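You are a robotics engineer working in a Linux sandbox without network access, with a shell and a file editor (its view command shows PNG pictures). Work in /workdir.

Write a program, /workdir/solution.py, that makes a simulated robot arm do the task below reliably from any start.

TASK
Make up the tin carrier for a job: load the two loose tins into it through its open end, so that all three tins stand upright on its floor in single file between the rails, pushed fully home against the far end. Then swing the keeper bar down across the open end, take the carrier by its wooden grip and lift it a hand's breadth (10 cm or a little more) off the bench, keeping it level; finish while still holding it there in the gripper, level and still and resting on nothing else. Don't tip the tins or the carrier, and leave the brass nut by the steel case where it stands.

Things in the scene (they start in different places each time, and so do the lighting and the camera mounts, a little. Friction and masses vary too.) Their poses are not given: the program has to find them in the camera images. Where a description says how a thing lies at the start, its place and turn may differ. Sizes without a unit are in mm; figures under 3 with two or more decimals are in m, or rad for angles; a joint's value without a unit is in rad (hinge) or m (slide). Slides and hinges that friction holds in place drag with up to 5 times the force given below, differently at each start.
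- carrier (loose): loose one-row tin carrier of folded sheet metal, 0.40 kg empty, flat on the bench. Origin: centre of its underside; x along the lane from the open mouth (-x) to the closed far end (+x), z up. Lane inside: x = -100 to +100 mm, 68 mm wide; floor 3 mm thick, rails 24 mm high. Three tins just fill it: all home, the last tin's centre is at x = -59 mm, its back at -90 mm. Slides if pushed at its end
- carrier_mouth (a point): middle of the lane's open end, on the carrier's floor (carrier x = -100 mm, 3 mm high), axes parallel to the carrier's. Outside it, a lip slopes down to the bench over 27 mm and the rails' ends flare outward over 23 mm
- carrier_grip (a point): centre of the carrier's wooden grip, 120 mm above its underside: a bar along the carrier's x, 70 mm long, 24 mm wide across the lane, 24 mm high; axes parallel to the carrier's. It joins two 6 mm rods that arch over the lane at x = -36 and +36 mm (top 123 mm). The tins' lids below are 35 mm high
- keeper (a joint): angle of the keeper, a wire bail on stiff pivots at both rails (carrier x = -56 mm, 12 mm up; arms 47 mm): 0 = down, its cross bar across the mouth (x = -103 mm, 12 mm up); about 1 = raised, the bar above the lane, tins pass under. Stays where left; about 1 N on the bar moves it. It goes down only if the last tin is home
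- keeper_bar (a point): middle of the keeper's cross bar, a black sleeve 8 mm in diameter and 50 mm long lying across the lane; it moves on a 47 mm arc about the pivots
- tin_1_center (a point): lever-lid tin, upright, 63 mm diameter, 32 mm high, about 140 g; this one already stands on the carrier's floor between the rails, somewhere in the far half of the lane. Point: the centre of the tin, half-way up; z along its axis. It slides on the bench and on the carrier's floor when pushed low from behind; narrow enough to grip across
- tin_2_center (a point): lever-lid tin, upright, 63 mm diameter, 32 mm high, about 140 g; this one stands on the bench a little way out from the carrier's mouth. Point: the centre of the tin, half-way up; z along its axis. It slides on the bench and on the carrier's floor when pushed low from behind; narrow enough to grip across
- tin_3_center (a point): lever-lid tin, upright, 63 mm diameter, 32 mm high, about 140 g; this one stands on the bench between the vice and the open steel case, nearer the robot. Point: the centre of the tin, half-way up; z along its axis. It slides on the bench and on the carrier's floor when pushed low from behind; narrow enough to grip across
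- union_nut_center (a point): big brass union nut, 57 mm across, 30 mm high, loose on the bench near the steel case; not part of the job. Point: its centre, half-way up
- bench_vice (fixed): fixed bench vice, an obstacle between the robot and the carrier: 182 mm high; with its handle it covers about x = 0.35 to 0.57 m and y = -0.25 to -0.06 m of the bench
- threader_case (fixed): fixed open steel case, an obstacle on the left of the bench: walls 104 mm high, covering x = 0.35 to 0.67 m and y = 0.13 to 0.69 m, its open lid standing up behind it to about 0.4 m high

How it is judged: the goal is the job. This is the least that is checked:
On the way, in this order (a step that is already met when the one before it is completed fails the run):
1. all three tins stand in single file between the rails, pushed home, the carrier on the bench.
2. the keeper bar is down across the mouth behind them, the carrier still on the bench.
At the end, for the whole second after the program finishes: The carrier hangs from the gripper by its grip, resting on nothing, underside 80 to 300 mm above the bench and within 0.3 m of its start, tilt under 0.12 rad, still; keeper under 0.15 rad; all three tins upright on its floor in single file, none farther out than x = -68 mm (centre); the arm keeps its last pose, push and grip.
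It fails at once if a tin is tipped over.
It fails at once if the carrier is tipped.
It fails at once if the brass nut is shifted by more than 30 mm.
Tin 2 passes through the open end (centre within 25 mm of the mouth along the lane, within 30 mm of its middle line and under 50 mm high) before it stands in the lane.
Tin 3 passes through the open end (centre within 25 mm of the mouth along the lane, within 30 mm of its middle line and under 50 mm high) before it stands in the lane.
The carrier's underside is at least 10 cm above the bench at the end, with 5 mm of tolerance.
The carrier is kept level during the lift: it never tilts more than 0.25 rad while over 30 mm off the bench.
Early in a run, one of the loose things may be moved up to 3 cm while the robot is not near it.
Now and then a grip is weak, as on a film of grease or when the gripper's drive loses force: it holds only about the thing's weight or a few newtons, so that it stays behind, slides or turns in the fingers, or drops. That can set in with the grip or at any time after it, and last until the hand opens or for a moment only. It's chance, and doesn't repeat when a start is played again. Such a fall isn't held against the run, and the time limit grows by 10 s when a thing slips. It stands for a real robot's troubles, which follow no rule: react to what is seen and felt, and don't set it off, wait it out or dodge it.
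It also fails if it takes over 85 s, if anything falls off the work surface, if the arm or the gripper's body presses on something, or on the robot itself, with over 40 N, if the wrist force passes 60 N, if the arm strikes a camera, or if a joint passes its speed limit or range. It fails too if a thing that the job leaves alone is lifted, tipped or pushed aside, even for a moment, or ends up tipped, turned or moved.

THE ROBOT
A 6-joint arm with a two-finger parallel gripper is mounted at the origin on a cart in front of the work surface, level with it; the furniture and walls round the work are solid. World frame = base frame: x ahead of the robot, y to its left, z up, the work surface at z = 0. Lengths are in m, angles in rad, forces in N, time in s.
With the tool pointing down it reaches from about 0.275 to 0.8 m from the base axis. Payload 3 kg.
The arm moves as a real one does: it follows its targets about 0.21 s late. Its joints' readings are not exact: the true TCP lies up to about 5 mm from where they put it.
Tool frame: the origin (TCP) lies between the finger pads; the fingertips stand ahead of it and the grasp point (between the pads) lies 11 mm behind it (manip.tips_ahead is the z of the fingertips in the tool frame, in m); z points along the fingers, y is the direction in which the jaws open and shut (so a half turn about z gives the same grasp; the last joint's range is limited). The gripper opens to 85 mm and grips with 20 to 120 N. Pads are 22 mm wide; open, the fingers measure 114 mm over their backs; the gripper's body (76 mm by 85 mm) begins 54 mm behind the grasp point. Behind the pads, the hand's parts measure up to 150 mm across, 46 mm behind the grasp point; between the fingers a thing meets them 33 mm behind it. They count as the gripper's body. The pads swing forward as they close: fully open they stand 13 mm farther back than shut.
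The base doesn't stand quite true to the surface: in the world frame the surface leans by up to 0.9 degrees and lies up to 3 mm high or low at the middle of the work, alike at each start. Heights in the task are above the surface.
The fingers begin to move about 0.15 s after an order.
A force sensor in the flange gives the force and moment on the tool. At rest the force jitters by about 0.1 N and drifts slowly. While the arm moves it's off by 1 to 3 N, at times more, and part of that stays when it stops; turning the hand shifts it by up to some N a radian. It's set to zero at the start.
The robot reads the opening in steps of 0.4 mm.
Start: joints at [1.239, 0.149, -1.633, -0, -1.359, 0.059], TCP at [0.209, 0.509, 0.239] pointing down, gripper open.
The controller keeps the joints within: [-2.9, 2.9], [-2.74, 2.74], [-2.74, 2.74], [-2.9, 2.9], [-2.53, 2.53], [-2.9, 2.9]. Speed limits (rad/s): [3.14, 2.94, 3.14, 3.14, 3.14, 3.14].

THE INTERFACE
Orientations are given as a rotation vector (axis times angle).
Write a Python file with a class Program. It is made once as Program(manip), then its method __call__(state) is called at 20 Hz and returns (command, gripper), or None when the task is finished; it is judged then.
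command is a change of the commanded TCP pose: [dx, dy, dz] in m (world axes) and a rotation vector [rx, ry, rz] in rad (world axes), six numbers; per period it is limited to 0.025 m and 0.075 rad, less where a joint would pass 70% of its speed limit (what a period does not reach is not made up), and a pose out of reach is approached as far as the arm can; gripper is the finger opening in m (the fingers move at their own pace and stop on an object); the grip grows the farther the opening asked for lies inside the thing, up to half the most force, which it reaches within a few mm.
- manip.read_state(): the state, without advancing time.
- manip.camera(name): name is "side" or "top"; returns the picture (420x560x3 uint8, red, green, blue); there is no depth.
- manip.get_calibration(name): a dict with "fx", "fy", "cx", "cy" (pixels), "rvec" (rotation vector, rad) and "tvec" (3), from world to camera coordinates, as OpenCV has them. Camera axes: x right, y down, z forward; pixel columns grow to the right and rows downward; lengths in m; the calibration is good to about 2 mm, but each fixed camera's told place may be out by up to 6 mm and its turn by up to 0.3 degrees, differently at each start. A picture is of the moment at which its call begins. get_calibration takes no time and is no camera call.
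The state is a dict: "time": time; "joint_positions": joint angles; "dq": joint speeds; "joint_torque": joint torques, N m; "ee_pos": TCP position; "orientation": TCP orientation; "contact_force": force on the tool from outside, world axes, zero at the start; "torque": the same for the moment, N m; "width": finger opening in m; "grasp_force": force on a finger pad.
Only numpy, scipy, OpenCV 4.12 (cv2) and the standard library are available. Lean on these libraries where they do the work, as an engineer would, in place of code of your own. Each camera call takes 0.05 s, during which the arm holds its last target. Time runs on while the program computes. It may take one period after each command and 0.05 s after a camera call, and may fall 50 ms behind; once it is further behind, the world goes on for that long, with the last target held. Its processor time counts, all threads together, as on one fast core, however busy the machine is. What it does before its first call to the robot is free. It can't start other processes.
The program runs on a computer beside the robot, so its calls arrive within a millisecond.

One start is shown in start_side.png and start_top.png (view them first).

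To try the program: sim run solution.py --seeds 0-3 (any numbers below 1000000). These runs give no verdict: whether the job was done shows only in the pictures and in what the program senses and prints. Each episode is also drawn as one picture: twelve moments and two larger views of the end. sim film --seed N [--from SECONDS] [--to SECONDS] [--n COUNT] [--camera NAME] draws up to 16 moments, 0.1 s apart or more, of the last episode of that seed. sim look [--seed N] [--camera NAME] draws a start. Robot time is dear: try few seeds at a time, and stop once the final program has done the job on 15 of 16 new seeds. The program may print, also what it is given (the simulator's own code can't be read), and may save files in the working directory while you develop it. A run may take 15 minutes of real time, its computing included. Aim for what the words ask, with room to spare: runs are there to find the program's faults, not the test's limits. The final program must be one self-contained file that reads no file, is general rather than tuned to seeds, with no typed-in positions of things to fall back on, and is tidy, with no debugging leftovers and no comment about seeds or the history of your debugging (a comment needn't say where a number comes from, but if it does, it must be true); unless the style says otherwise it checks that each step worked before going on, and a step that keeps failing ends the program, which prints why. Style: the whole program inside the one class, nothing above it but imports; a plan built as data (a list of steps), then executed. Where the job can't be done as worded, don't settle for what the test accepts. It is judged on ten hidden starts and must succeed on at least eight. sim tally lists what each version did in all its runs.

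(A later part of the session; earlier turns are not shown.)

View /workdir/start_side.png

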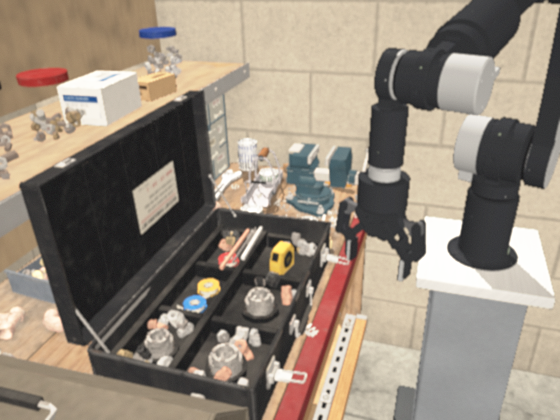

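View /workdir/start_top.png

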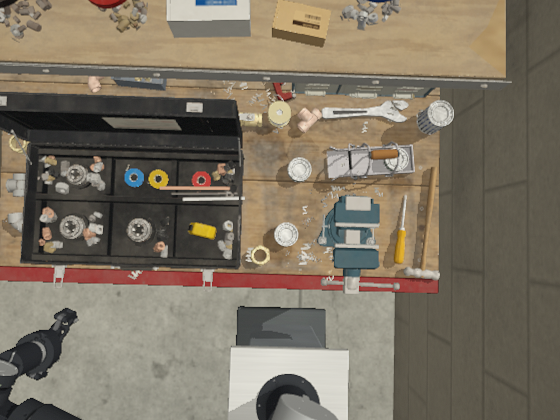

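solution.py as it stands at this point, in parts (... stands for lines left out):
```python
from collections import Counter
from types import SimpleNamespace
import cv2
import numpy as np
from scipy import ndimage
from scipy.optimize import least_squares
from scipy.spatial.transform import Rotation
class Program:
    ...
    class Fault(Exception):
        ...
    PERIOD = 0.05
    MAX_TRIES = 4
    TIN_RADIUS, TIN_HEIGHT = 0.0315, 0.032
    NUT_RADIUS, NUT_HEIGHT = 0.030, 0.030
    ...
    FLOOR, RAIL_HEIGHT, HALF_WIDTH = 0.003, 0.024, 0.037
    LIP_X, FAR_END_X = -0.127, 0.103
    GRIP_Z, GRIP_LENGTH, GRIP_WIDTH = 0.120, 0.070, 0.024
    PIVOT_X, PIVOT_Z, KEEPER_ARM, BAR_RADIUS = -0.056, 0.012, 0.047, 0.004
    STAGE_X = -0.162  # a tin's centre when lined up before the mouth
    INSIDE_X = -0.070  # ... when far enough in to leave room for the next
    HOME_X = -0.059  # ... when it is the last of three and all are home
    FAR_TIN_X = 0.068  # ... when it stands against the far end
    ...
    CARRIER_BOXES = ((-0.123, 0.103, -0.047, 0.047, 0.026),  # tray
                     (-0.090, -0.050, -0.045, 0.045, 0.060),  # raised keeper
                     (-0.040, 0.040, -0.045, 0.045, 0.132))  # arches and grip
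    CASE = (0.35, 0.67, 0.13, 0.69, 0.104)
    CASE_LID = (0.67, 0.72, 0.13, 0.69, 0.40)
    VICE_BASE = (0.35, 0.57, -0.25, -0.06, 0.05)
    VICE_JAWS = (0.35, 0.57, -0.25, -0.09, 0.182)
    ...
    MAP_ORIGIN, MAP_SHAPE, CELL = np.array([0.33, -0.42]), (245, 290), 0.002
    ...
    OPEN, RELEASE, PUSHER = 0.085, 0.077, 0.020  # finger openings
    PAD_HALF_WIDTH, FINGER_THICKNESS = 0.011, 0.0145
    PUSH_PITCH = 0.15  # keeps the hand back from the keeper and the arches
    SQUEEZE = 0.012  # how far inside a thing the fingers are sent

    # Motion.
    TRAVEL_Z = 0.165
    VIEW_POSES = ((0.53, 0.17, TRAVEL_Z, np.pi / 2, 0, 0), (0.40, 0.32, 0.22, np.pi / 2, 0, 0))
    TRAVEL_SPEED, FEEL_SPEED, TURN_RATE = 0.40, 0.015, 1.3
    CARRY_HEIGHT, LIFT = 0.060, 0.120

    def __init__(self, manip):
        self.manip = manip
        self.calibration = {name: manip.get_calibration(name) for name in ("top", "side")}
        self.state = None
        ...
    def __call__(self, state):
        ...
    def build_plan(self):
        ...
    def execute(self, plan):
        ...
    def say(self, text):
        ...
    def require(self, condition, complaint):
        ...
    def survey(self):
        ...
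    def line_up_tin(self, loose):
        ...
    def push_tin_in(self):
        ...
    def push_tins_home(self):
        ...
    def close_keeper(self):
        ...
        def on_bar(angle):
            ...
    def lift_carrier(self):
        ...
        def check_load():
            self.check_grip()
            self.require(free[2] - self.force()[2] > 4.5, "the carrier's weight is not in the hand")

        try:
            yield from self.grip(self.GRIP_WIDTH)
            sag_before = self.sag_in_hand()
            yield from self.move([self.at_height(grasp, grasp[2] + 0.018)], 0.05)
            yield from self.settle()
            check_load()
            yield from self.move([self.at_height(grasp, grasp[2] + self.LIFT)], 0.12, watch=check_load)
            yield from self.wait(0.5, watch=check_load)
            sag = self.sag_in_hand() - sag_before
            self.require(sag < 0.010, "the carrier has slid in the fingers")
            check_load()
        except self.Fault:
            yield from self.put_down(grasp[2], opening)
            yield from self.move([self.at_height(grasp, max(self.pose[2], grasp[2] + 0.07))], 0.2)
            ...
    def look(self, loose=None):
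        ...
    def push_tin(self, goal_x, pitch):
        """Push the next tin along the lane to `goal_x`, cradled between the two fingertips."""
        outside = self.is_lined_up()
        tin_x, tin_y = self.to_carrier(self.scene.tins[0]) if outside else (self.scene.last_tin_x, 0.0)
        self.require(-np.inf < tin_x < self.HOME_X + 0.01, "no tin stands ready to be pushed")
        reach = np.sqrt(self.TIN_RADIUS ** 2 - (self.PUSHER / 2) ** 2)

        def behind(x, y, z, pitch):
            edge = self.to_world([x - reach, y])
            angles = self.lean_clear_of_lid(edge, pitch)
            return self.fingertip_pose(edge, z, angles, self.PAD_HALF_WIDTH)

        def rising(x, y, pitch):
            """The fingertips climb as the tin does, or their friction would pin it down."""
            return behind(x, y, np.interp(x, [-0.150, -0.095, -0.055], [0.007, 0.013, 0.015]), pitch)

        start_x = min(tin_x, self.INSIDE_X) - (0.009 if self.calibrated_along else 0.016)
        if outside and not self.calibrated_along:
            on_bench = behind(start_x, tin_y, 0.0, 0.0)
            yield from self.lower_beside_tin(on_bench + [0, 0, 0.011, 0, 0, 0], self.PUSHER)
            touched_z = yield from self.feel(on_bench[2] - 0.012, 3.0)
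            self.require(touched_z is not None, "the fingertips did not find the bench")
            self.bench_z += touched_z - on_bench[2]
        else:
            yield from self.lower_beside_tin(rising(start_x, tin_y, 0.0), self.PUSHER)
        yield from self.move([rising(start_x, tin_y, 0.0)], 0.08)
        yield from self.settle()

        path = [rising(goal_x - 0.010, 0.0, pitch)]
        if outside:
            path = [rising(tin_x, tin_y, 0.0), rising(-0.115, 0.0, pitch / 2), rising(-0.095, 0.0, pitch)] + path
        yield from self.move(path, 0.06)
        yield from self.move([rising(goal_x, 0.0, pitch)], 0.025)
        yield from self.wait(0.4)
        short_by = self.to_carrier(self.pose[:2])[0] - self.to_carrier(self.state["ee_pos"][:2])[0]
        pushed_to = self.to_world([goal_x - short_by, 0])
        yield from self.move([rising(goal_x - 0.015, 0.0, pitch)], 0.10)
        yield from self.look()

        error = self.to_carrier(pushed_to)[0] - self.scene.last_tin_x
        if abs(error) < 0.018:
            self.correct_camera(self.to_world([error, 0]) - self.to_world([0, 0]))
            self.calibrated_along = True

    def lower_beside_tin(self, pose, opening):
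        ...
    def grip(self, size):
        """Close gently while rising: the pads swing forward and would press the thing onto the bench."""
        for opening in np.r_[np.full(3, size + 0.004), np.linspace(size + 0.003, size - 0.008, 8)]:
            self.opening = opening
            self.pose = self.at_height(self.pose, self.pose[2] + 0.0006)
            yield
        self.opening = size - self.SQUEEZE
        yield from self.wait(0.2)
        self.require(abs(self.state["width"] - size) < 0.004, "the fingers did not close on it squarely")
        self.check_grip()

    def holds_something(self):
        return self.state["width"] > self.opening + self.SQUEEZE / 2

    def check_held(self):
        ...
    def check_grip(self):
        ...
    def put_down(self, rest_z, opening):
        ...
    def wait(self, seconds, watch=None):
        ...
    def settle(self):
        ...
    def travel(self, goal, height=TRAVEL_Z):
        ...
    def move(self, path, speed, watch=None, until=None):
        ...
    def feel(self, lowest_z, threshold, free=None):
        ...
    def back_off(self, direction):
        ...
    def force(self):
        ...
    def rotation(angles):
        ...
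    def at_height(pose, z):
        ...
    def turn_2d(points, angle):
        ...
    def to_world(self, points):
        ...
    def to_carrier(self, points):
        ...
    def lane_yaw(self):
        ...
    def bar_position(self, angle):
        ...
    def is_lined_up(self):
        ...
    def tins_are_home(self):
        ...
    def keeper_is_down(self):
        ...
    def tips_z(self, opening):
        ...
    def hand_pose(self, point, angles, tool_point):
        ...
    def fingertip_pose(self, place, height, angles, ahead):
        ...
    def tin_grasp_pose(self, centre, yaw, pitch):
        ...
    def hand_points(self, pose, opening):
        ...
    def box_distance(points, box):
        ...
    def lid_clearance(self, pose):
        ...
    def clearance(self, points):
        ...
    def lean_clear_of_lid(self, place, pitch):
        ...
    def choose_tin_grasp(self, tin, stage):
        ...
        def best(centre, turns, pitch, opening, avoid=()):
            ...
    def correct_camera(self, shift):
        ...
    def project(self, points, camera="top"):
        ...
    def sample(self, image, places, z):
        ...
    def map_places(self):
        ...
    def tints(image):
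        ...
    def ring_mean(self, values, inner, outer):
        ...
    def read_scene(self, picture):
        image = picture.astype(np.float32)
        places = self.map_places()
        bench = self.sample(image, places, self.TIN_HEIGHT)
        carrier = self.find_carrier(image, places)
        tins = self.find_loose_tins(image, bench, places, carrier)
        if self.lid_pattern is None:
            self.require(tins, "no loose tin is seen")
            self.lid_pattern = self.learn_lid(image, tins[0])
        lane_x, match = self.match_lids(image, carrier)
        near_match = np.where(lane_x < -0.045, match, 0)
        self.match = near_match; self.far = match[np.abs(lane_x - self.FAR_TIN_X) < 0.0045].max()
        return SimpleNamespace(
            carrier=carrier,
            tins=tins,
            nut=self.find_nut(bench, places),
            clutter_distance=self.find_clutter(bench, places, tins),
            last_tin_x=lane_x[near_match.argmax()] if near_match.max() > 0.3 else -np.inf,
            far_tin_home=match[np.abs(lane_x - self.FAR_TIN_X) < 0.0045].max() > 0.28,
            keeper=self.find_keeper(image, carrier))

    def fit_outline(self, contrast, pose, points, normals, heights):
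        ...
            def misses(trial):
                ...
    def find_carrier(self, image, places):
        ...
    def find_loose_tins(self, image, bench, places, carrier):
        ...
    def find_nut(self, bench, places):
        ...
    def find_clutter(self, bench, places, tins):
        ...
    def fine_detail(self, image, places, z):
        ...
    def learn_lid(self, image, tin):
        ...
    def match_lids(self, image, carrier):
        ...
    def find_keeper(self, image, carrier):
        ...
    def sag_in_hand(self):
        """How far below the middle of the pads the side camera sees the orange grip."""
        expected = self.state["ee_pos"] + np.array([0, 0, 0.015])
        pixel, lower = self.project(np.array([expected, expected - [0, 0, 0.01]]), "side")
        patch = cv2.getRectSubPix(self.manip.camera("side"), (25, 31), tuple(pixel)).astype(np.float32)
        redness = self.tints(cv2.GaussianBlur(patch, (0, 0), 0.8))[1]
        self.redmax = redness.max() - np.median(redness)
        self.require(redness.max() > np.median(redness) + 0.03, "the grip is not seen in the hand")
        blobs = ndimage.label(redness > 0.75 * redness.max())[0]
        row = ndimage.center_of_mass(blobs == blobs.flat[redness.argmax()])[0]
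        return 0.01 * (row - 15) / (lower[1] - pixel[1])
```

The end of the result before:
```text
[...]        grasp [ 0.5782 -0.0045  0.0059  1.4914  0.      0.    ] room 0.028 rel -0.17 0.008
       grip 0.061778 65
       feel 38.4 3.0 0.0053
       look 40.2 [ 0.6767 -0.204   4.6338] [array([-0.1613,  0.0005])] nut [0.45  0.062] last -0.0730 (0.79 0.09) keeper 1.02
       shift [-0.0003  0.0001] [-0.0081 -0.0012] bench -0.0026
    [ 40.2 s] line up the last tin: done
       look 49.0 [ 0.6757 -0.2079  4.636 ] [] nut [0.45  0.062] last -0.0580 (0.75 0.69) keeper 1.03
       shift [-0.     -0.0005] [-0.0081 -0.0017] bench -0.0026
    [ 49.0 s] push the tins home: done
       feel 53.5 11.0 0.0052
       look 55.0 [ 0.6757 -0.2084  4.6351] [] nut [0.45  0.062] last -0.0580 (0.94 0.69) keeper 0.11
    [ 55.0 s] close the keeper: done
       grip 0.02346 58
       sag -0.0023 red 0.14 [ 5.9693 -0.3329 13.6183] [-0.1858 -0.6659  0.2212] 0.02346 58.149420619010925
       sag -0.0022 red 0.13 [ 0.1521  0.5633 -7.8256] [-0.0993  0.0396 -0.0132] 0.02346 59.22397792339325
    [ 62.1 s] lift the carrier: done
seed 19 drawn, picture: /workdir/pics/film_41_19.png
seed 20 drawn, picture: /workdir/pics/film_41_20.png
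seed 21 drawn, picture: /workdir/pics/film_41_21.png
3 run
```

```bash
cd /workdir; python3 - <<'E'
s=open('solution.py').read()
def rep(a,b):
    global s
    assert s.count(a)==1,(a,s.count(a)); s=s.replace(a,b)
s=''.join(l for l in s.splitlines(True) if not l.strip().startswith(('self.match =','self.redmax')))
rep("0.015, 1.3","0.015, 1.1")
rep("else 0.016)","else 0.019)")
rep("abs(error) < 0.018","abs(error) < 0.022")
rep("self.SQUEEZE\n        yield from self.wait(0.2)","self.SQUEEZE\n        yield from self.wait(0.3)")
rep('''            self.require(sag < 0.010, "the carrier has slid in the fingers")
            check_load()
''','''            self.require(sag < 0.010, "the carrier has slid in the fingers")
            check_load()
            self.say(f"holding {free[2] - self.force()[2]:.1f} N, raised by "
                     f"{1000 * (self.state['ee_pos'][2] - gripped_z - sag):.0f} mm")
''')
rep("            sag_before = self.sag_in_hand()\n",'            gripped_z, sag_before = self.state["ee_pos"][2], self.sag_in_hand()\n')
open('solution.py','w').write(s)
E
python3 -m pyflakes solution.py; awk 'length>120' solution.py; sed -n 1,480p solution.py
```

```bash
cd /workdir; sed -n '481,$p' solution.py
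```

```text
from collections import Counter
from types import SimpleNamespace

import cv2
import numpy as np
from scipy import ndimage
from scipy.optimize import least_squares
from scipy.spatial.transform import Rotation


class Program:
    """Loads two tins into the carrier, closes its keeper and lifts it.

    Each tin is set down before the mouth and pushed in with the fingertips.
    Seeing where it then stands calibrates the top camera against the arm, and
    touching the bench calibrates the height.

    Actions are generators that yield once per control period. A hand pose is
    (x, y, z, yaw, pitch, roll): pitch leans the wrist towards the yaw heading,
    roll to the left of it, and the jaws open across it. Units: m, rad, N, s.
    """

    class Fault(Exception):
        """A step did not work; the message says why."""

    PERIOD = 0.05
    MAX_TRIES = 4

    TIN_RADIUS, TIN_HEIGHT = 0.0315, 0.032
    NUT_RADIUS, NUT_HEIGHT = 0.030, 0.030

    # The carrier, in its own frame.
    FLOOR, RAIL_HEIGHT, HALF_WIDTH = 0.003, 0.024, 0.037
    LIP_X, FAR_END_X = -0.127, 0.103
    GRIP_Z, GRIP_LENGTH, GRIP_WIDTH = 0.120, 0.070, 0.024
    PIVOT_X, PIVOT_Z, KEEPER_ARM, BAR_RADIUS = -0.056, 0.012, 0.047, 0.004
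    STAGE_X = -0.162  # a tin's centre when lined up before the mouth
    INSIDE_X = -0.070  # ... when far enough in to leave room for the next
    HOME_X = -0.059  # ... when it is the last of three and all are home
    FAR_TIN_X = 0.068  # ... when it stands against the far end

    # Boxes standing on the bench: (x from, x to, y from, y to, height).
    CARRIER_BOXES = ((-0.123, 0.103, -0.047, 0.047, 0.026),  # tray
                     (-0.090, -0.050, -0.045, 0.045, 0.060),  # raised keeper
                     (-0.040, 0.040, -0.045, 0.045, 0.132))  # arches and grip
    CASE = (0.35, 0.67, 0.13, 0.69, 0.104)
    CASE_LID = (0.67, 0.72, 0.13, 0.69, 0.40)
    VICE_BASE = (0.35, 0.57, -0.25, -0.06, 0.05)
    VICE_JAWS = (0.35, 0.57, -0.25, -0.09, 0.182)

    # Maps of the bench made from the top picture: rows along x, columns along y.
    MAP_ORIGIN, MAP_SHAPE, CELL = np.array([0.33, -0.42]), (245, 290), 0.002

    # The hand.
    OPEN, RELEASE, PUSHER = 0.085, 0.077, 0.020  # finger openings
    PAD_HALF_WIDTH, FINGER_THICKNESS = 0.011, 0.0145
    PUSH_PITCH = 0.15  # keeps the hand back from the keeper and the arches
    SQUEEZE = 0.012  # how far inside a thing the fingers are sent

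    # Motion.
    TRAVEL_Z = 0.165
    VIEW_POSES = ((0.53, 0.17, TRAVEL_Z, np.pi / 2, 0, 0), (0.40, 0.32, 0.22, np.pi / 2, 0, 0))
    TRAVEL_SPEED, FEEL_SPEED, TURN_RATE = 0.40, 0.015, 1.1
    CARRY_HEIGHT, LIFT = 0.060, 0.120

    def __init__(self, manip):
        self.manip = manip
        self.calibration = {name: manip.get_calibration(name) for name in ("top", "side")}
        self.state = None
        self.pose = None  # as commanded
        self.opening = self.OPEN
        self.scene = None
        self.scene_is_stale = True
        self.lid_pattern = None
        self.camera_shift = np.zeros(3)  # arm coordinates minus top camera coordinates
        self.bench_z = 0.0
        self.calibrated_across = False
        self.calibrated_along = False
        self.blocked_yaws = []  # tried in vain on the tin being handled
        self.keeper_pressed = False
        self.runner = self.execute(self.build_plan())

    def __call__(self, state):
        self.state = state
        if self.pose is None:
            upright = Rotation.from_rotvec(state["orientation"]) * Rotation.from_euler("x", np.pi)
            yaw, roll, pitch = upright.as_euler("ZXY")
            self.pose = np.r_[state["ee_pos"], yaw, pitch, -roll]
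        before = self.pose.copy()
        try:
            next(self.runner)
        except StopIteration:
            return None
        turn = self.rotation(self.pose[3:]) * self.rotation(before[3:]).inv()
        return np.r_[self.pose[:3] - before[:3], turn.as_rotvec()], self.opening

    # ------------------------------------------------------------------ plan

    def build_plan(self):
        """The steps: name, action, its arguments, and how many steps to go back after a fault."""
        return [
            ("survey the bench", self.survey, (), 0),
            ("line up the first loose tin", self.line_up_tin, (2,), 0),
            ("push the first loose tin in", self.push_tin_in, (), 1),
            ("line up the last tin", self.line_up_tin, (1,), 0),
            ("push the tins home", self.push_tins_home, (), 1),
            ("close the keeper", self.close_keeper, (), 1),
            ("lift the carrier", self.lift_carrier, (), 1),
        ]

    def execute(self, plan):
        """Run the steps in turn. Each checks its own result, and skips what is already so."""
        faults = Counter()
        index = 0
        while index < len(plan):
            name, action, arguments, go_back = plan[index]
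            try:
                if self.scene_is_stale and index > 0:
                    yield from self.look()
                yield from action(*arguments)
            except self.Fault as fault:
                faults[name] += 1
                self.say(f"{name}: {fault}")
                if faults[name] >= self.MAX_TRIES:
                    self.say(f"giving up: '{name}' failed {faults[name]} times")
                    return
                index -= go_back
            else:
                self.say(f"{name}: done")
                index += 1

    def say(self, text):
        print(f"[{self.state['time']:5.1f} s] {text}")

    def require(self, condition, complaint):
        if not condition:
            raise self.Fault(complaint)

    # ----------------------------------------------------------------- steps

    def survey(self):
        yield from self.look(loose=2)
        self.require(len(self.scene.tins) == 2, f"{len(self.scene.tins)} loose tins seen, not 2")

    def line_up_tin(self, loose):
        """With `loose` tins still outside, stand the nearest one before the mouth."""
        if len(self.scene.tins) < loose or self.is_lined_up():
            return
        stage = self.to_world([self.STAGE_X, 0])
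        grasp, release = self.choose_tin_grasp(self.scene.tins[0], stage)
        carry_z = grasp[2] + self.CARRY_HEIGHT
        path = [self.at_height(release, carry_z), self.at_height(release, release[2] + 0.026)]
        if grasp[0] < self.VICE_BASE[1]:  # go round the vice's corner
            corner_y = max(release[1], min(grasp[1], self.VICE_BASE[3] + 0.06))
            path.insert(0, np.r_[release[0], corner_y, carry_z, release[3:]])

        self.blocked_yaws.append(grasp[3])
        yield from self.lower_beside_tin(grasp, self.OPEN)
        self.blocked_yaws.clear()
        yield from self.settle()
        try:
            yield from self.grip(2 * self.TIN_RADIUS)
            yield from self.move([self.at_height(grasp, carry_z)], 0.15, watch=self.check_grip)
            yield from self.move(path, 0.22, watch=self.check_held)
            yield from self.settle()
            self.check_held()
        except self.Fault:
            yield from self.put_down(grasp[2], self.RELEASE)
            raise
        yield from self.feel(release[2] - 0.004, 3.0)
        self.opening = self.RELEASE
        yield from self.wait(0.35)
        yield from self.look(loose)

        self.require(len(self.scene.tins) == loose, "the tin is not seen where it was set down")
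        error = stage - self.scene.tins[0]
        self.require(np.linalg.norm(error) < 0.022, "the tin did not stay where it was set down")
        trust = 0.6 if self.calibrated_across else 1.0
        jaw_axis = self.turn_2d([0, 1], release[3])  # the jaws centred the tin this way only
        self.correct_camera(trust * (error @ jaw_axis) * jaw_axis)
        self.calibrated_across = True
        self.require(self.is_lined_up(), "the tin does not stand before the mouth")

    def push_tin_in(self):
        if len(self.scene.tins) < 2 and self.scene.last_tin_x > self.INSIDE_X - 0.01:
            return
        yield from self.push_tin(self.INSIDE_X, 0.0)
        self.require(len(self.scene.tins) == 1, "the tin is not seen in the lane")
        self.require(self.scene.last_tin_x > self.INSIDE_X - 0.02, "the tin is not far enough in")

    def push_tins_home(self):
        """Push a little past home, so that the tins bear on the far end and the carrier gives."""
        if not self.tins_are_home():
            yield from self.push_tin(self.HOME_X + 0.006, self.PUSH_PITCH)
        self.require(self.tins_are_home(), "the tins are not all home")

    def close_keeper(self):
        """Lead the bar along its arc with the fingertips and press it onto its stop."""
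        if self.keeper_is_down():
            return
        angles = self.lean_clear_of_lid(self.to_world([-0.11, 0]), self.PUSH_PITCH)

        def on_bar(angle):
            x, z = self.bar_position(angle)
            ahead = np.interp(angle, [0.5, 1.0], [0.0055, 0.002])  # stay clear of the last tin
            return self.fingertip_pose(self.to_world([x, 0]), z + self.BAR_RADIUS, angles, ahead)

        arc = [on_bar(angle) for angle in np.linspace(max(self.scene.keeper, 0.4), 0.12, 12)]
        run_in = arc[0] - arc[1]
        start = arc[0] + 0.011 * run_in / np.linalg.norm(run_in)
        stop_z = on_bar(0.0)[2]

        self.opening = self.PUSHER
        yield from self.travel(self.at_height(start, start[2] + 0.004))
        yield from self.settle()
        free = self.force()
        yield from self.move([start] + arc, 0.035)
        yield from self.settle()
        touched_z = yield from self.feel(stop_z - 0.004, 11.0, free)
        self.keeper_pressed = touched_z is None or touched_z - stop_z < 0.004
        yield from self.look()
        self.require(self.keeper_pressed, "the bar stopped above its lowest point")
        self.require(self.keeper_is_down(), "the bar is still raised")

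    def lift_carrier(self):
        """Take the carrier by its grip and raise it, watching its weight and its place in the hand."""
        self.require(not self.scene.tins and self.scene.last_tin_x > self.INSIDE_X - 0.005,
                     "the tins are not all behind the keeper")
        grip_centre = np.r_[self.to_world([0, 0]), self.bench_z + self.GRIP_Z]
        grasp = self.hand_pose(grip_centre, (self.lane_yaw(), 0, 0), [0, 0, -0.015])
        opening = self.opening = self.GRIP_WIDTH + 0.024
        yield from self.travel(self.at_height(grasp, grasp[2] + 0.041), height=0.215)
        yield from self.settle()
        blocked_z = yield from self.feel(grasp[2] + 0.027, 4.5)
        self.require(blocked_z is None, "a finger came down on the grip")
        yield from self.move([grasp], 0.04)
        yield from self.settle()
        free = self.force()

        def check_load():
            self.check_grip()
            self.require(free[2] - self.force()[2] > 4.5, "the carrier's weight is not in the hand")

        try:
            yield from self.grip(self.GRIP_WIDTH)
            gripped_z, sag_before = self.state["ee_pos"][2], self.sag_in_hand()
            yield from self.move([self.at_height(grasp, grasp[2] + 0.018)], 0.05)
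            yield from self.settle()
            check_load()
            yield from self.move([self.at_height(grasp, grasp[2] + self.LIFT)], 0.12, watch=check_load)
            yield from self.wait(0.5, watch=check_load)
            sag = self.sag_in_hand() - sag_before
            self.require(sag < 0.010, "the carrier has slid in the fingers")
            check_load()
            self.say(f"holding {free[2] - self.force()[2]:.1f} N, raised by "
                     f"{1000 * (self.state['ee_pos'][2] - gripped_z - sag):.0f} mm")
        except self.Fault:
            yield from self.put_down(grasp[2], opening)
            yield from self.move([self.at_height(grasp, max(self.pose[2], grasp[2] + 0.07))], 0.2)
            raise

    # ---------------------------------------------------------------- skills

    def look(self, loose=None):
        """Move out of the top camera's way and read the scene; stand farther off if that fails."""
        for pose in self.VIEW_POSES:
            last_chance = pose is self.VIEW_POSES[-1]
            yield from self.travel(np.array(pose))
            yield from self.wait(0.2)
            try:
                self.scene = self.read_scene(self.manip.camera("top"))
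            except self.Fault:
                if last_chance:
                    raise
                continue
            if last_chance or loose in (None, len(self.scene.tins)):
                self.scene_is_stale = False
                return

    def push_tin(self, goal_x, pitch):
        """Push the next tin along the lane to `goal_x`, cradled between the two fingertips."""
        outside = self.is_lined_up()
        tin_x, tin_y = self.to_carrier(self.scene.tins[0]) if outside else (self.scene.last_tin_x, 0.0)
        self.require(-np.inf < tin_x < self.HOME_X + 0.01, "no tin stands ready to be pushed")
        reach = np.sqrt(self.TIN_RADIUS ** 2 - (self.PUSHER / 2) ** 2)

        def behind(x, y, z, pitch):
            edge = self.to_world([x - reach, y])
            angles = self.lean_clear_of_lid(edge, pitch)
            return self.fingertip_pose(edge, z, angles, self.PAD_HALF_WIDTH)

        def rising(x, y, pitch):
            """The fingertips climb as the tin does, or their friction would pin it down."""
            return behind(x, y, np.interp(x, [-0.150, -0.095, -0.055], [0.007, 0.013, 0.015]), pitch)

        start_x = min(tin_x, self.INSIDE_X) - (0.009 if self.calibrated_along else 0.019)
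        if outside and not self.calibrated_along:
            on_bench = behind(start_x, tin_y, 0.0, 0.0)
            yield from self.lower_beside_tin(on_bench + [0, 0, 0.011, 0, 0, 0], self.PUSHER)
            touched_z = yield from self.feel(on_bench[2] - 0.012, 3.0)
            self.require(touched_z is not None, "the fingertips did not find the bench")
            self.bench_z += touched_z - on_bench[2]
        else:
            yield from self.lower_beside_tin(rising(start_x, tin_y, 0.0), self.PUSHER)
        yield from self.move([rising(start_x, tin_y, 0.0)], 0.08)
        yield from self.settle()

        path = [rising(goal_x - 0.010, 0.0, pitch)]
        if outside:
            path = [rising(tin_x, tin_y, 0.0), rising(-0.115, 0.0, pitch / 2), rising(-0.095, 0.0, pitch)] + path
        yield from self.move(path, 0.06)
        yield from self.move([rising(goal_x, 0.0, pitch)], 0.025)
        yield from self.wait(0.4)
        short_by = self.to_carrier(self.pose[:2])[0] - self.to_carrier(self.state["ee_pos"][:2])[0]
        pushed_to = self.to_world([goal_x - short_by, 0])
        yield from self.move([rising(goal_x - 0.015, 0.0, pitch)], 0.10)
        yield from self.look()

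        error = self.to_carrier(pushed_to)[0] - self.scene.last_tin_x
        if abs(error) < 0.022:
            self.correct_camera(self.to_world([error, 0]) - self.to_world([0, 0]))
            self.calibrated_along = True

    def lower_beside_tin(self, pose, opening):
        """Come down to `pose`, feeling the way from the height of the lids on."""
        self.opening = opening
        lowest = self.hand_points(pose, opening)[:, 2].min()
        level_z = pose[2] - lowest + self.bench_z + self.TIN_HEIGHT
        yield from self.travel(self.at_height(pose, level_z + (0.004 if self.calibrated_along else 0.007)))
        yield from self.settle()
        blocked_z = yield from self.feel(pose[2], 4.5)
        self.require(blocked_z is None, "a finger came down on something")

    def grip(self, size):
        """Close gently while rising: the pads swing forward and would press the thing onto the bench."""
        for opening in np.r_[np.full(3, size + 0.004), np.linspace(size + 0.003, size - 0.008, 8)]:
            self.opening = opening
            self.pose = self.at_height(self.pose, self.pose[2] + 0.0006)
            yield
        self.opening = size - self.SQUEEZE
        yield from self.wait(0.3)
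        self.require(abs(self.state["width"] - size) < 0.004, "the fingers did not close on it squarely")
        self.check_grip()

    def holds_something(self):
        return self.state["width"] > self.opening + self.SQUEEZE / 2

    def check_held(self):
        self.require(self.holds_something(), "the hand is empty")

    def check_grip(self):
        self.check_held()
        self.require(self.state["grasp_force"] > 10, "the grip is weak")

    def put_down(self, rest_z, opening):
        """After a fault, lower whatever is still between the pads to the bench and let go."""
        if self.holds_something() and self.pose[2] > rest_z + 0.03:
            yield from self.move([self.at_height(self.pose, rest_z + 0.03)], 0.15,
                                 until=lambda: not self.holds_something())
            yield from self.settle()
        if self.holds_something():
            yield from self.feel(rest_z, 4.0)
        self.opening = opening
        yield from self.wait(0.45)

    # ---------------------------------------------------------------- motion

    def wait(self, seconds, watch=None):
        for _ in range(round(seconds / self.PERIOD)):
            yield
            if watch:
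                watch()

    def settle(self):
        """Let the lagging arm catch up with its target."""
        for _ in range(int(0.6 / self.PERIOD)):
            if np.linalg.norm(self.state["ee_pos"] - self.pose[:3]) < 0.0025:
                return
            yield

    def travel(self, goal, height=TRAVEL_Z):
        """Go up, across and down to `goal`, round the corner of the case's lid."""
        self.scene_is_stale = True
        first = self.at_height(self.pose, max(self.pose[2], height))
        last = self.at_height(goal, max(goal[2], height))
        path = [first, last, goal]
        for near, far in ((first, last), (last, first)):
            if near[0] > 0.60 and near[1] > 0.0 and far[1] > 0.12:
                path.insert(1, np.r_[0.57, near[1], (near[2:] + far[2:]) / 2])
        yield from self.move(path, self.TRAVEL_SPEED)

    def move(self, path, speed, watch=None, until=None):
        """Follow a list of poses with rounded corners; back off and fault on a collision."""
        knots = np.array([self.pose] + list(path))
        legs = np.diff(knots, axis=0)
        durations = np.maximum(np.linalg.norm(legs[:, :3], axis=1) / speed,
                               np.linalg.norm(legs[:, 3:], axis=1) / self.TURN_RATE)
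        times = np.r_[0, np.cumsum(durations + 1e-6)]
        blend = 5 if speed > 0.11 else 3
        ticks = np.arange(2 - blend, np.ceil(times[-1] / self.PERIOD) + blend) * self.PERIOD
        samples = np.column_stack([np.interp(ticks, times, column) for column in knots.T])
        free = self.force()
        for pose in np.lib.stride_tricks.sliding_window_view(samples, blend, axis=0).mean(axis=2):
            self.pose = pose
            yield
            push = self.force() - free
            if np.linalg.norm(push) > 24 and np.linalg.norm(self.force()) > np.linalg.norm(free):
                yield from self.back_off(push / np.linalg.norm(push))
                raise self.Fault("the hand ran into something")
            if watch:
                watch()
            if until and until():
                return

    def feel(self, lowest_z, threshold, free=None):
        """Creep down to `lowest_z`; return the height at which something pushed back, or None."""
        free = self.force() if free is None else free
        while self.pose[2] > lowest_z:
            self.pose = self.at_height(self.pose, max(lowest_z, self.pose[2] - self.FEEL_SPEED * self.PERIOD))
            yield
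            if self.force()[2] - free[2] > threshold:
                touched_z = self.state["ee_pos"][2]
                yield from self.back_off(np.array([0, 0, 1.0]))
                return touched_z
        return None

    def back_off(self, direction):
        """Bring the target, which runs ahead of the arm, back to just short of the contact."""
        goal = self.state["ee_pos"] + 0.0005 * direction
        while (distance := np.linalg.norm(goal - self.pose[:3])) > 1e-6:
            self.pose = self.pose + np.r_[(goal - self.pose[:3]) * min(1, 0.02 / distance), 0, 0, 0]
            yield

    def force(self):
        return np.array(self.state["contact_force"])

    # -------------------------------------------------------------- geometry

    @staticmethod
    def rotation(angles):
        yaw, pitch, roll = angles
        return Rotation.from_euler("ZXY", [yaw, -roll, pitch]) * Rotation.from_euler("x", np.pi)

    @staticmethod
    def at_height(pose, z):
        return np.r_[pose[:2], z, pose[3:]]

    @staticmethod
    def turn_2d(points, angle):
        return np.asarray(points) @ np.array([[np.cos(angle), np.sin(angle)], [-np.sin(angle), np.cos(angle)]])

    def to_world(self, points):
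        return self.turn_2d(points, self.scene.carrier[2]) + self.scene.carrier[:2]

    def to_carrier(self, points):
        return self.turn_2d(points - self.scene.carrier[:2], -self.scene.carrier[2])

    def lane_yaw(self):
        """The hand's yaw with its jaws across the lane, heading out of the mouth."""
        return (self.scene.carrier[2] + 1.5 * np.pi) % (2 * np.pi) - np.pi / 2

    def bar_position(self, angle):
        return self.PIVOT_X - self.KEEPER_ARM * np.cos(angle), self.PIVOT_Z + self.KEEPER_ARM * np.sin(angle)

    def is_lined_up(self):
        if not self.scene.tins:
            return False
        x, y = self.to_carrier(self.scene.tins[0])
        room = 0.004 + 0.2 * max(-0.125 - x, 0)  # what the push can steer out before the rails
        return self.calibrated_across and x > self.STAGE_X - 0.02 and abs(y) < room

    def tins_are_home(self):
        return not self.scene.tins and self.scene.far_tin_home and self.scene.last_tin_x > self.HOME_X - 0.0025

    def keeper_is_down(self):
        """The picture tells raised from lowered; only the touch tells the last few millimetres."""
        return self.keeper_pressed and self.scene.keeper < 0.4

    def tips_z(self, opening):
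        """The fingertips' place along the tool axis: they swing back as the jaws open."""
```

```text
        return self.manip.tips_ahead - np.interp(opening, [0, 0.03, 0.063, 0.085], [0, 0.0005, 0.0055, 0.013])

    def hand_pose(self, point, angles, tool_point):
        """The pose that puts `tool_point` (tool frame) on `point` (world)."""
        return np.r_[point - self.rotation(angles).apply(tool_point), angles]

    def fingertip_pose(self, place, height, angles, ahead):
        """The pushing fingertips' lower one at `height` above the bench, `ahead` of its middle at `place`."""
        lower_by = (self.PUSHER + self.FINGER_THICKNESS) / 2 * abs(np.sin(angles[2]))
        point = np.r_[place, self.bench_z + height + lower_by]
        return self.hand_pose(point, angles, [-ahead, 0, self.tips_z(self.PUSHER)])

    def tin_grasp_pose(self, centre, yaw, pitch):
        point = np.r_[centre, self.bench_z + 0.016 + self.PAD_HALF_WIDTH * abs(np.sin(pitch))]
        return self.hand_pose(point, (yaw, pitch, 0), [0, 0, self.tips_z(2 * self.TIN_RADIUS) - 0.010])

    def hand_points(self, pose, opening):
        """World points on the outline of the fingers, the knuckles and the body."""
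        tip, back = self.tips_z(opening), opening / 2 + self.FINGER_THICKNESS
        quarter = np.array([(0.011, opening / 2, tip), (0.011, back, tip), (0, back, tip),
                            (0.014, back + 0.005, tip - 0.03), (0.020, 0.062 + 0.15 * opening, -0.057),
                            (0.038, 0, -0.065), (0.034, 0.038, -0.065), (0.038, 0, -0.10), (0.034, 0.038, -0.10)])
        points = np.vstack([quarter * (x, y, 1) for x in (1, -1) for y in (1, -1)])
        return pose[:3] + self.rotation(pose[3:]).apply(points)

    @staticmethod
    def box_distance(points, box):
        x, y, z = points.T
        gaps = np.column_stack([np.maximum(box[0] - x, x - box[1]), np.maximum(box[2] - y, y - box[3]), z - box[4]])
        return (np.linalg.norm(np.maximum(gaps, 0), axis=1) + np.minimum(gaps.max(axis=1), 0)).min()

    def lid_clearance(self, pose):
        """Room between the case's lid and the motor housing that juts out left of the wrist."""
        up = self.rotation(pose[3:]).apply([0, 0, -1])
        wrist = pose[:3] + 0.31 * up
        heading = np.arctan2(wrist[1], wrist[0]) + 0.07
        left = np.cross(up, [np.cos(heading), np.sin(heading), -0.7])
        axis = wrist + np.outer(np.linspace(0, 0.11, 6), left / np.linalg.norm(left))
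        return self.box_distance(axis, self.CASE_LID) - 0.036

    def clearance(self, points):
        """Room between `points` and everything but the tin being handled."""
        room = [self.box_distance(points, box) for box in (self.CASE, self.CASE_LID, self.VICE_BASE, self.VICE_JAWS)]
        local = np.column_stack([self.to_carrier(points[:, :2]), points[:, 2]])
        room += [self.box_distance(local, box) for box in self.CARRIER_BOXES]
        cylinders = [(tin, self.TIN_RADIUS, self.TIN_HEIGHT) for tin in self.scene.tins[1:]]
        for centre, radius, height in cylinders + [(self.scene.nut, self.NUT_RADIUS, self.NUT_HEIGHT)]:
            gaps = np.maximum(np.linalg.norm(points[:, :2] - centre, axis=1) - radius, points[:, 2] - height)
            room.append(gaps.min())
        cells = (points[:, :2] - self.MAP_ORIGIN).T / self.CELL
        clutter = ndimage.map_coordinates(self.scene.clutter_distance, cells, order=1, mode="nearest")
        return min(min(room), np.maximum(clutter, points[:, 2] - 0.03).min())

    def lean_clear_of_lid(self, place, pitch):
        """Hand angles over the lane, rolled towards the robot as far as the case's lid demands."""
        for roll in np.arange(0, 0.3, 0.02):
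            angles = (self.lane_yaw(), pitch, roll)
            if self.lid_clearance(self.fingertip_pose(place, 0, angles, self.PAD_HALF_WIDTH)) > 0.012:
                break
        return angles

    def choose_tin_grasp(self, tin, stage):
        """Hand poses to take the tin and to set it down: the roomiest, then the most upright and least turned."""
        def best(centre, turns, pitch, opening, avoid=()):
            options = []
            for turn in np.radians(turns):
                pose = self.tin_grasp_pose(centre, self.lane_yaw() + turn, pitch)
                room = min(self.clearance(self.hand_points(pose, opening)), 0.018)
                room -= 3 * max(0.015 - self.lid_clearance(pose), 0)  # the force sensor would not feel that knock
                blocked = any(abs(np.sin(pose[3] - yaw)) < 0.4 for yaw in avoid)
                options.append((room - 0.002 * abs(turn) - 0.004 * abs(pitch) - 0.01 * blocked, pose))
            return max(options, key=lambda option: option[0])

        pairs = [(best(tin, range(-105, 61, 15), pitch, self.OPEN, self.blocked_yaws),
                  best(stage, range(-40, 41, 10), pitch, self.RELEASE)) for pitch in (0, -0.17, -0.34)]
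        take, leave = max(pairs, key=lambda pair: pair[0][0] + pair[1][0])
        return take[1], leave[1]

    # ---------------------------------------------------------------- vision

    def correct_camera(self, shift):
        self.camera_shift[:2] += shift
        self.scene.carrier[:2] += shift
        self.scene.tins = [tin + shift for tin in self.scene.tins]
        self.scene.nut = self.scene.nut + shift

    def project(self, points, camera="top"):
        """Pixels (column, row) of world points; any leading shape."""
        model = self.calibration[camera]
        if camera == "top":
            points = points - self.camera_shift
        local = points @ Rotation.from_rotvec(model["rvec"]).as_matrix().T + model["tvec"]
        return local[..., :2] / local[..., 2:] * (model["fx"], model["fy"]) + (model["cx"], model["cy"])

    def sample(self, image, places, z):
        """The top picture at a 2-D array of places (x, y) at height z above the bench."""
        heights = np.broadcast_to(z, places.shape[:-1])[..., None]
        pixels = self.project(np.concatenate([places, heights], axis=-1)).astype(np.float32)
        return cv2.remap(image, pixels, None, cv2.INTER_CUBIC, borderMode=cv2.BORDER_REPLICATE)

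    def map_places(self):
        return self.MAP_ORIGIN + self.CELL * np.stack(np.indices(self.MAP_SHAPE), axis=-1)

    @staticmethod
    def tints(image):
        """Shares of red over blue, of red over green, and of green over the other two."""
        red, green, blue = np.moveaxis(image, -1, 0)
        total = red + green + blue + 10
        return (red - blue) / total, (red - green) / total, (2 * green - red - blue) / total

    def ring_mean(self, values, inner, outer):
        reach = int(outer / self.CELL)
        radius = self.CELL * np.hypot(*np.mgrid[-reach:reach + 1, -reach:reach + 1])
        kernel = ((radius >= inner) & (radius <= outer)).astype(np.float32)
        return cv2.filter2D(values.astype(np.float32), -1, kernel / kernel.sum())

    def read_scene(self, picture):
        image = picture.astype(np.float32)
        places = self.map_places()
        bench = self.sample(image, places, self.TIN_HEIGHT)
        carrier = self.find_carrier(image, places)
        tins = self.find_loose_tins(image, bench, places, carrier)
        if self.lid_pattern is None:
            self.require(tins, "no loose tin is seen")
            self.lid_pattern = self.learn_lid(image, tins[0])
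        lane_x, match = self.match_lids(image, carrier)
        near_match = np.where(lane_x < -0.045, match, 0)
        return SimpleNamespace(
            carrier=carrier,
            tins=tins,
            nut=self.find_nut(bench, places),
            clutter_distance=self.find_clutter(bench, places, tins),
            last_tin_x=lane_x[near_match.argmax()] if near_match.max() > 0.3 else -np.inf,
            far_tin_home=match[np.abs(lane_x - self.FAR_TIN_X) < 0.0045].max() > 0.28,
            keeper=self.find_keeper(image, carrier))

    def fit_outline(self, contrast, pose, points, normals, heights):
        """Fit a pose (x, y, yaw) that puts the points where `contrast` rises outward; also the share that do."""
        for reach in (0.008, 0.004):
            offsets = np.arange(-reach, reach, 0.0004)
            places = self.turn_2d(points, pose[2]) + pose[:2]
            outward = self.turn_2d(normals, pose[2])
            profiles = self.sample(contrast, places[:, None] + offsets[:, None] * outward[:, None], heights[:, None])
            slopes = ndimage.gaussian_filter1d(profiles, 2.5, axis=1, order=1, mode="nearest")
            edges = places + offsets[slopes.argmax(axis=1), None] * outward

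            def misses(trial):
                return np.sum((self.turn_2d(points, trial[2]) + trial[:2] - edges) * outward, axis=1)

            fit = least_squares(lambda trial: np.r_[misses(trial), 0.002 * (trial[2] - pose[2])], pose,
                                loss="cauchy", f_scale=0.0015, x_scale=[1, 1, 10], ftol=1e-4)
            pose = fit.x
        return pose, np.mean((np.abs(misses(pose)) < 0.002) & (slopes.max(axis=1) > 0.002))

    def find_carrier(self, image, places):
        """Find the orange grip, then fit the tray's outline below it."""
        warm, redness, _ = self.tints(self.sample(image, places, self.GRIP_Z + 0.006))
        orange = (redness > np.median(redness) + 0.065) & (warm - redness > 0.08)
        blobs = cv2.findContours(orange.astype(np.uint8), cv2.RETR_EXTERNAL, cv2.CHAIN_APPROX_SIMPLE)[0]
        self.require(blobs, "the carrier's grip is not seen")
        boxes = [cv2.minAreaRect(blob[:, 0, ::-1].astype(np.float32)) for blob in blobs]
        centre, size, angle = min(boxes, key=lambda box: np.abs(
            np.sort(box[1]) * self.CELL - (self.GRIP_WIDTH, self.GRIP_LENGTH)).sum())
        centre = self.MAP_ORIGIN + self.CELL * np.array(centre)
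        heading = np.radians(angle if size[0] > size[1] else angle + 90)

        along = np.r_[-0.096:-0.07:0.004, -0.02:0.02:0.004, 0.056:0.099:0.004]  # between the fittings
        across = np.r_[-0.028:0.029:0.004]
        sides = [(x, s * self.HALF_WIDTH, 0, s, self.RAIL_HEIGHT) for x in along for s in (1, -1)]
        ends = [row for y in across for row in ((self.FAR_END_X, y, 1, 0, self.RAIL_HEIGHT), (self.LIP_X, y, -1, 0, 0))]
        points, normals, tops = np.split(np.array(sides + ends), [2, 4], axis=1)
        points = points + 0.001 * normals  # bright metal bleeds into the wood
        model = self.calibration["top"]
        eye = -Rotation.from_rotvec(model["rvec"]).inv().apply(model["tvec"])
        warmth = self.tints(cv2.GaussianBlur(image, (0, 0), 0.5))[0]  # wood high, metal low, in shadow too
        fits = []
        for yaw in (heading, heading + np.pi):
            facing_away = self.turn_2d(normals, yaw) @ (centre - eye[:2]) > 0  # else a wall's foot is the outline
            fits.append(self.fit_outline(warmth, np.r_[centre, yaw], points, normals, tops[:, 0] * facing_away))
        pose, share = max(fits, key=lambda fit: fit[1])
        self.require(share > 0.55, "the carrier's outline is not seen")
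        return pose

    def find_loose_tins(self, image, bench, places, carrier):
        """Centres of the tins outside the carrier, the one nearest its mouth first."""
        warm, _, greenness = self.tints(bench)
        x, y = np.moveaxis(self.turn_2d(places - carrier[:2], -carrier[2]), -1, 0)
        metal = (warm < 0.07) & (np.abs(greenness) < 0.045) & (bench[..., 2] > 0.9 * np.median(bench[..., 2]))
        metal &= ~((x > self.LIP_X) & (np.abs(y) < 0.05))
        score = self.ring_mean(metal, 0, 0.029) - self.ring_mean(metal, 0.036, 0.044)
        score[(x > -0.1) | (places[..., 1] > self.CASE[2] - 0.02)] = 0
        bearings = np.linspace(0, 2 * np.pi, 48, endpoint=False)
        normals = np.column_stack([np.cos(bearings), np.sin(bearings)])
        darkness = -np.log(image[..., 2] + 40) / 2
        blobs, count = ndimage.label(score > 0.6)
        tins = []
        for cell in ndimage.center_of_mass(score, blobs, range(1, count + 1)):
            pose, share = self.fit_outline(darkness, np.r_[self.MAP_ORIGIN + self.CELL * np.array(cell), 0],
                                           self.TIN_RADIUS * normals, normals, np.full(len(normals), self.TIN_HEIGHT))
            if share > 0.55 and all(np.linalg.norm(pose[:2] - tin) > self.TIN_RADIUS for tin in tins):
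                tins.append(pose[:2])
        stage = carrier[:2] + self.turn_2d([self.STAGE_X, 0], carrier[2])
        return sorted(tins, key=lambda tin: np.linalg.norm(tin - stage))

    def find_nut(self, bench, places):
        """The brass nut is a ring, greener and less red than the wood seen through it and around it."""
        _, redness, greenness = self.tints(bench)
        brass = greenness - redness
        score = self.ring_mean(brass, 0.018, 0.025) - np.maximum(self.ring_mean(brass, 0, 0.011),
                                                                 self.ring_mean(brass, 0.032, 0.038))
        x, y = np.moveaxis(places, -1, 0)
        score[(x > self.CASE[1]) | (y > self.CASE[2] - 0.01) | (y < self.VICE_BASE[3])] = 0
        self.require(score.max() > 0.035, "the brass nut is not seen")
        return places[np.unravel_index(score.argmax(), score.shape)]

    def find_clutter(self, bench, places, tins):
        """Distance to the nearest thing paler than the wood or of another hue, bar swarf and the next tin."""
        x, y = np.moveaxis(places, -1, 0)
        mostly_wood = (x > self.CASE[0]) & (y > self.VICE_BASE[3]) & (y < self.CASE[2])
        smooth = cv2.GaussianBlur(bench, (0, 0), 1.0)
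        blue, greenness = smooth[..., 2], self.tints(smooth)[2]
        odd = (blue > 1.27 * np.median(blue[mostly_wood])) | (
            np.abs(greenness - np.median(greenness[mostly_wood])) > 0.016)
        if tins:
            odd &= np.linalg.norm(places - tins[0], axis=-1) > self.TIN_RADIUS + 0.005
        solid = ndimage.binary_opening(ndimage.binary_closing(odd), np.ones((7, 7)))
        solid = ndimage.binary_dilation(solid, iterations=4, mask=ndimage.binary_dilation(odd))
        return ndimage.distance_transform_edt(~solid, sampling=self.CELL)

    def fine_detail(self, image, places, z):
        """Ridges and grooves on a 1 mm grid of places, evened out against light and shadow."""
        shade = np.log(np.maximum(self.sample(image, places, z).mean(axis=2), 0) + 10)
        return np.tanh((shade - cv2.GaussianBlur(shade, (0, 0), 1.8)) / 0.08)

    def learn_lid(self, image, tin):
        """The pattern of rings on a tin's lid, averaged round its centre."""
        grid = np.stack(np.mgrid[-40:41, -40:41], axis=-1)
        detail = self.fine_detail(image, tin + 0.001 * grid, self.TIN_HEIGHT)
        radius = np.linalg.norm(grid, axis=-1)
        profile = ndimage.mean(detail, np.rint(radius).astype(int), np.arange(33))
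        pattern = np.interp(radius, np.arange(33), profile)
        rings = (radius > 8) & (radius <= 32)
        return ((pattern - pattern[rings].mean()) * rings)[7:-7, 7:-7].astype(np.float32)

    def match_lids(self, image, carrier):
        """Places along the lane (carrier x), and how well a lid's rings fit at each: 1 is a clear lid."""
        grid = 0.001 * np.stack(np.mgrid[-168:110, -37:38], axis=-1)
        detail = self.fine_detail(image, self.turn_2d(grid, carrier[2]) + carrier[:2], self.FLOOR + self.TIN_HEIGHT)
        for axis in (1, 0):  # take out straight lines: the bar, the rails and their shadows
            detail -= np.median(detail, axis=axis, keepdims=True)
        match = cv2.matchTemplate(detail, self.lid_pattern, cv2.TM_CCORR).max(axis=1) / np.sum(self.lid_pattern ** 2)
        margin = len(self.lid_pattern) // 2
        return grid[margin:-margin, 0, 0], match

    def find_keeper(self, image, carrier):
        """The keeper's angle: the one that puts its black sleeve on the darkest line."""
        angles = np.arange(0, 1.5, 0.02)
        x, z = self.bar_position(angles)
        sleeve = np.stack(np.meshgrid(x, np.linspace(-0.02, 0.02, 21), indexing="ij"), axis=-1)
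        shade = self.sample(image, self.turn_2d(sleeve, carrier[2]) + carrier[:2], z[:, None]).mean(axis=(1, 2))
        dark = np.maximum(shade.min() + 25 - shade, 0) * np.gradient(x)
        return np.average(angles, weights=dark)

    def sag_in_hand(self):
        """How far below the middle of the pads the side camera sees the orange grip."""
        expected = self.state["ee_pos"] + np.array([0, 0, 0.015])
        pixel, lower = self.project(np.array([expected, expected - [0, 0, 0.01]]), "side")
        patch = cv2.getRectSubPix(self.manip.camera("side"), (25, 31), tuple(pixel)).astype(np.float32)
        redness = self.tints(cv2.GaussianBlur(patch, (0, 0), 0.8))[1]
        self.require(redness.max() > np.median(redness) + 0.03, "the grip is not seen in the hand")
        blobs = ndimage.label(redness > 0.75 * redness.max())[0]
        row = ndimage.center_of_mass(blobs == blobs.flat[redness.argmax()])[0]
        return 0.01 * (row - 15) / (lower[1] - pixel[1])
```

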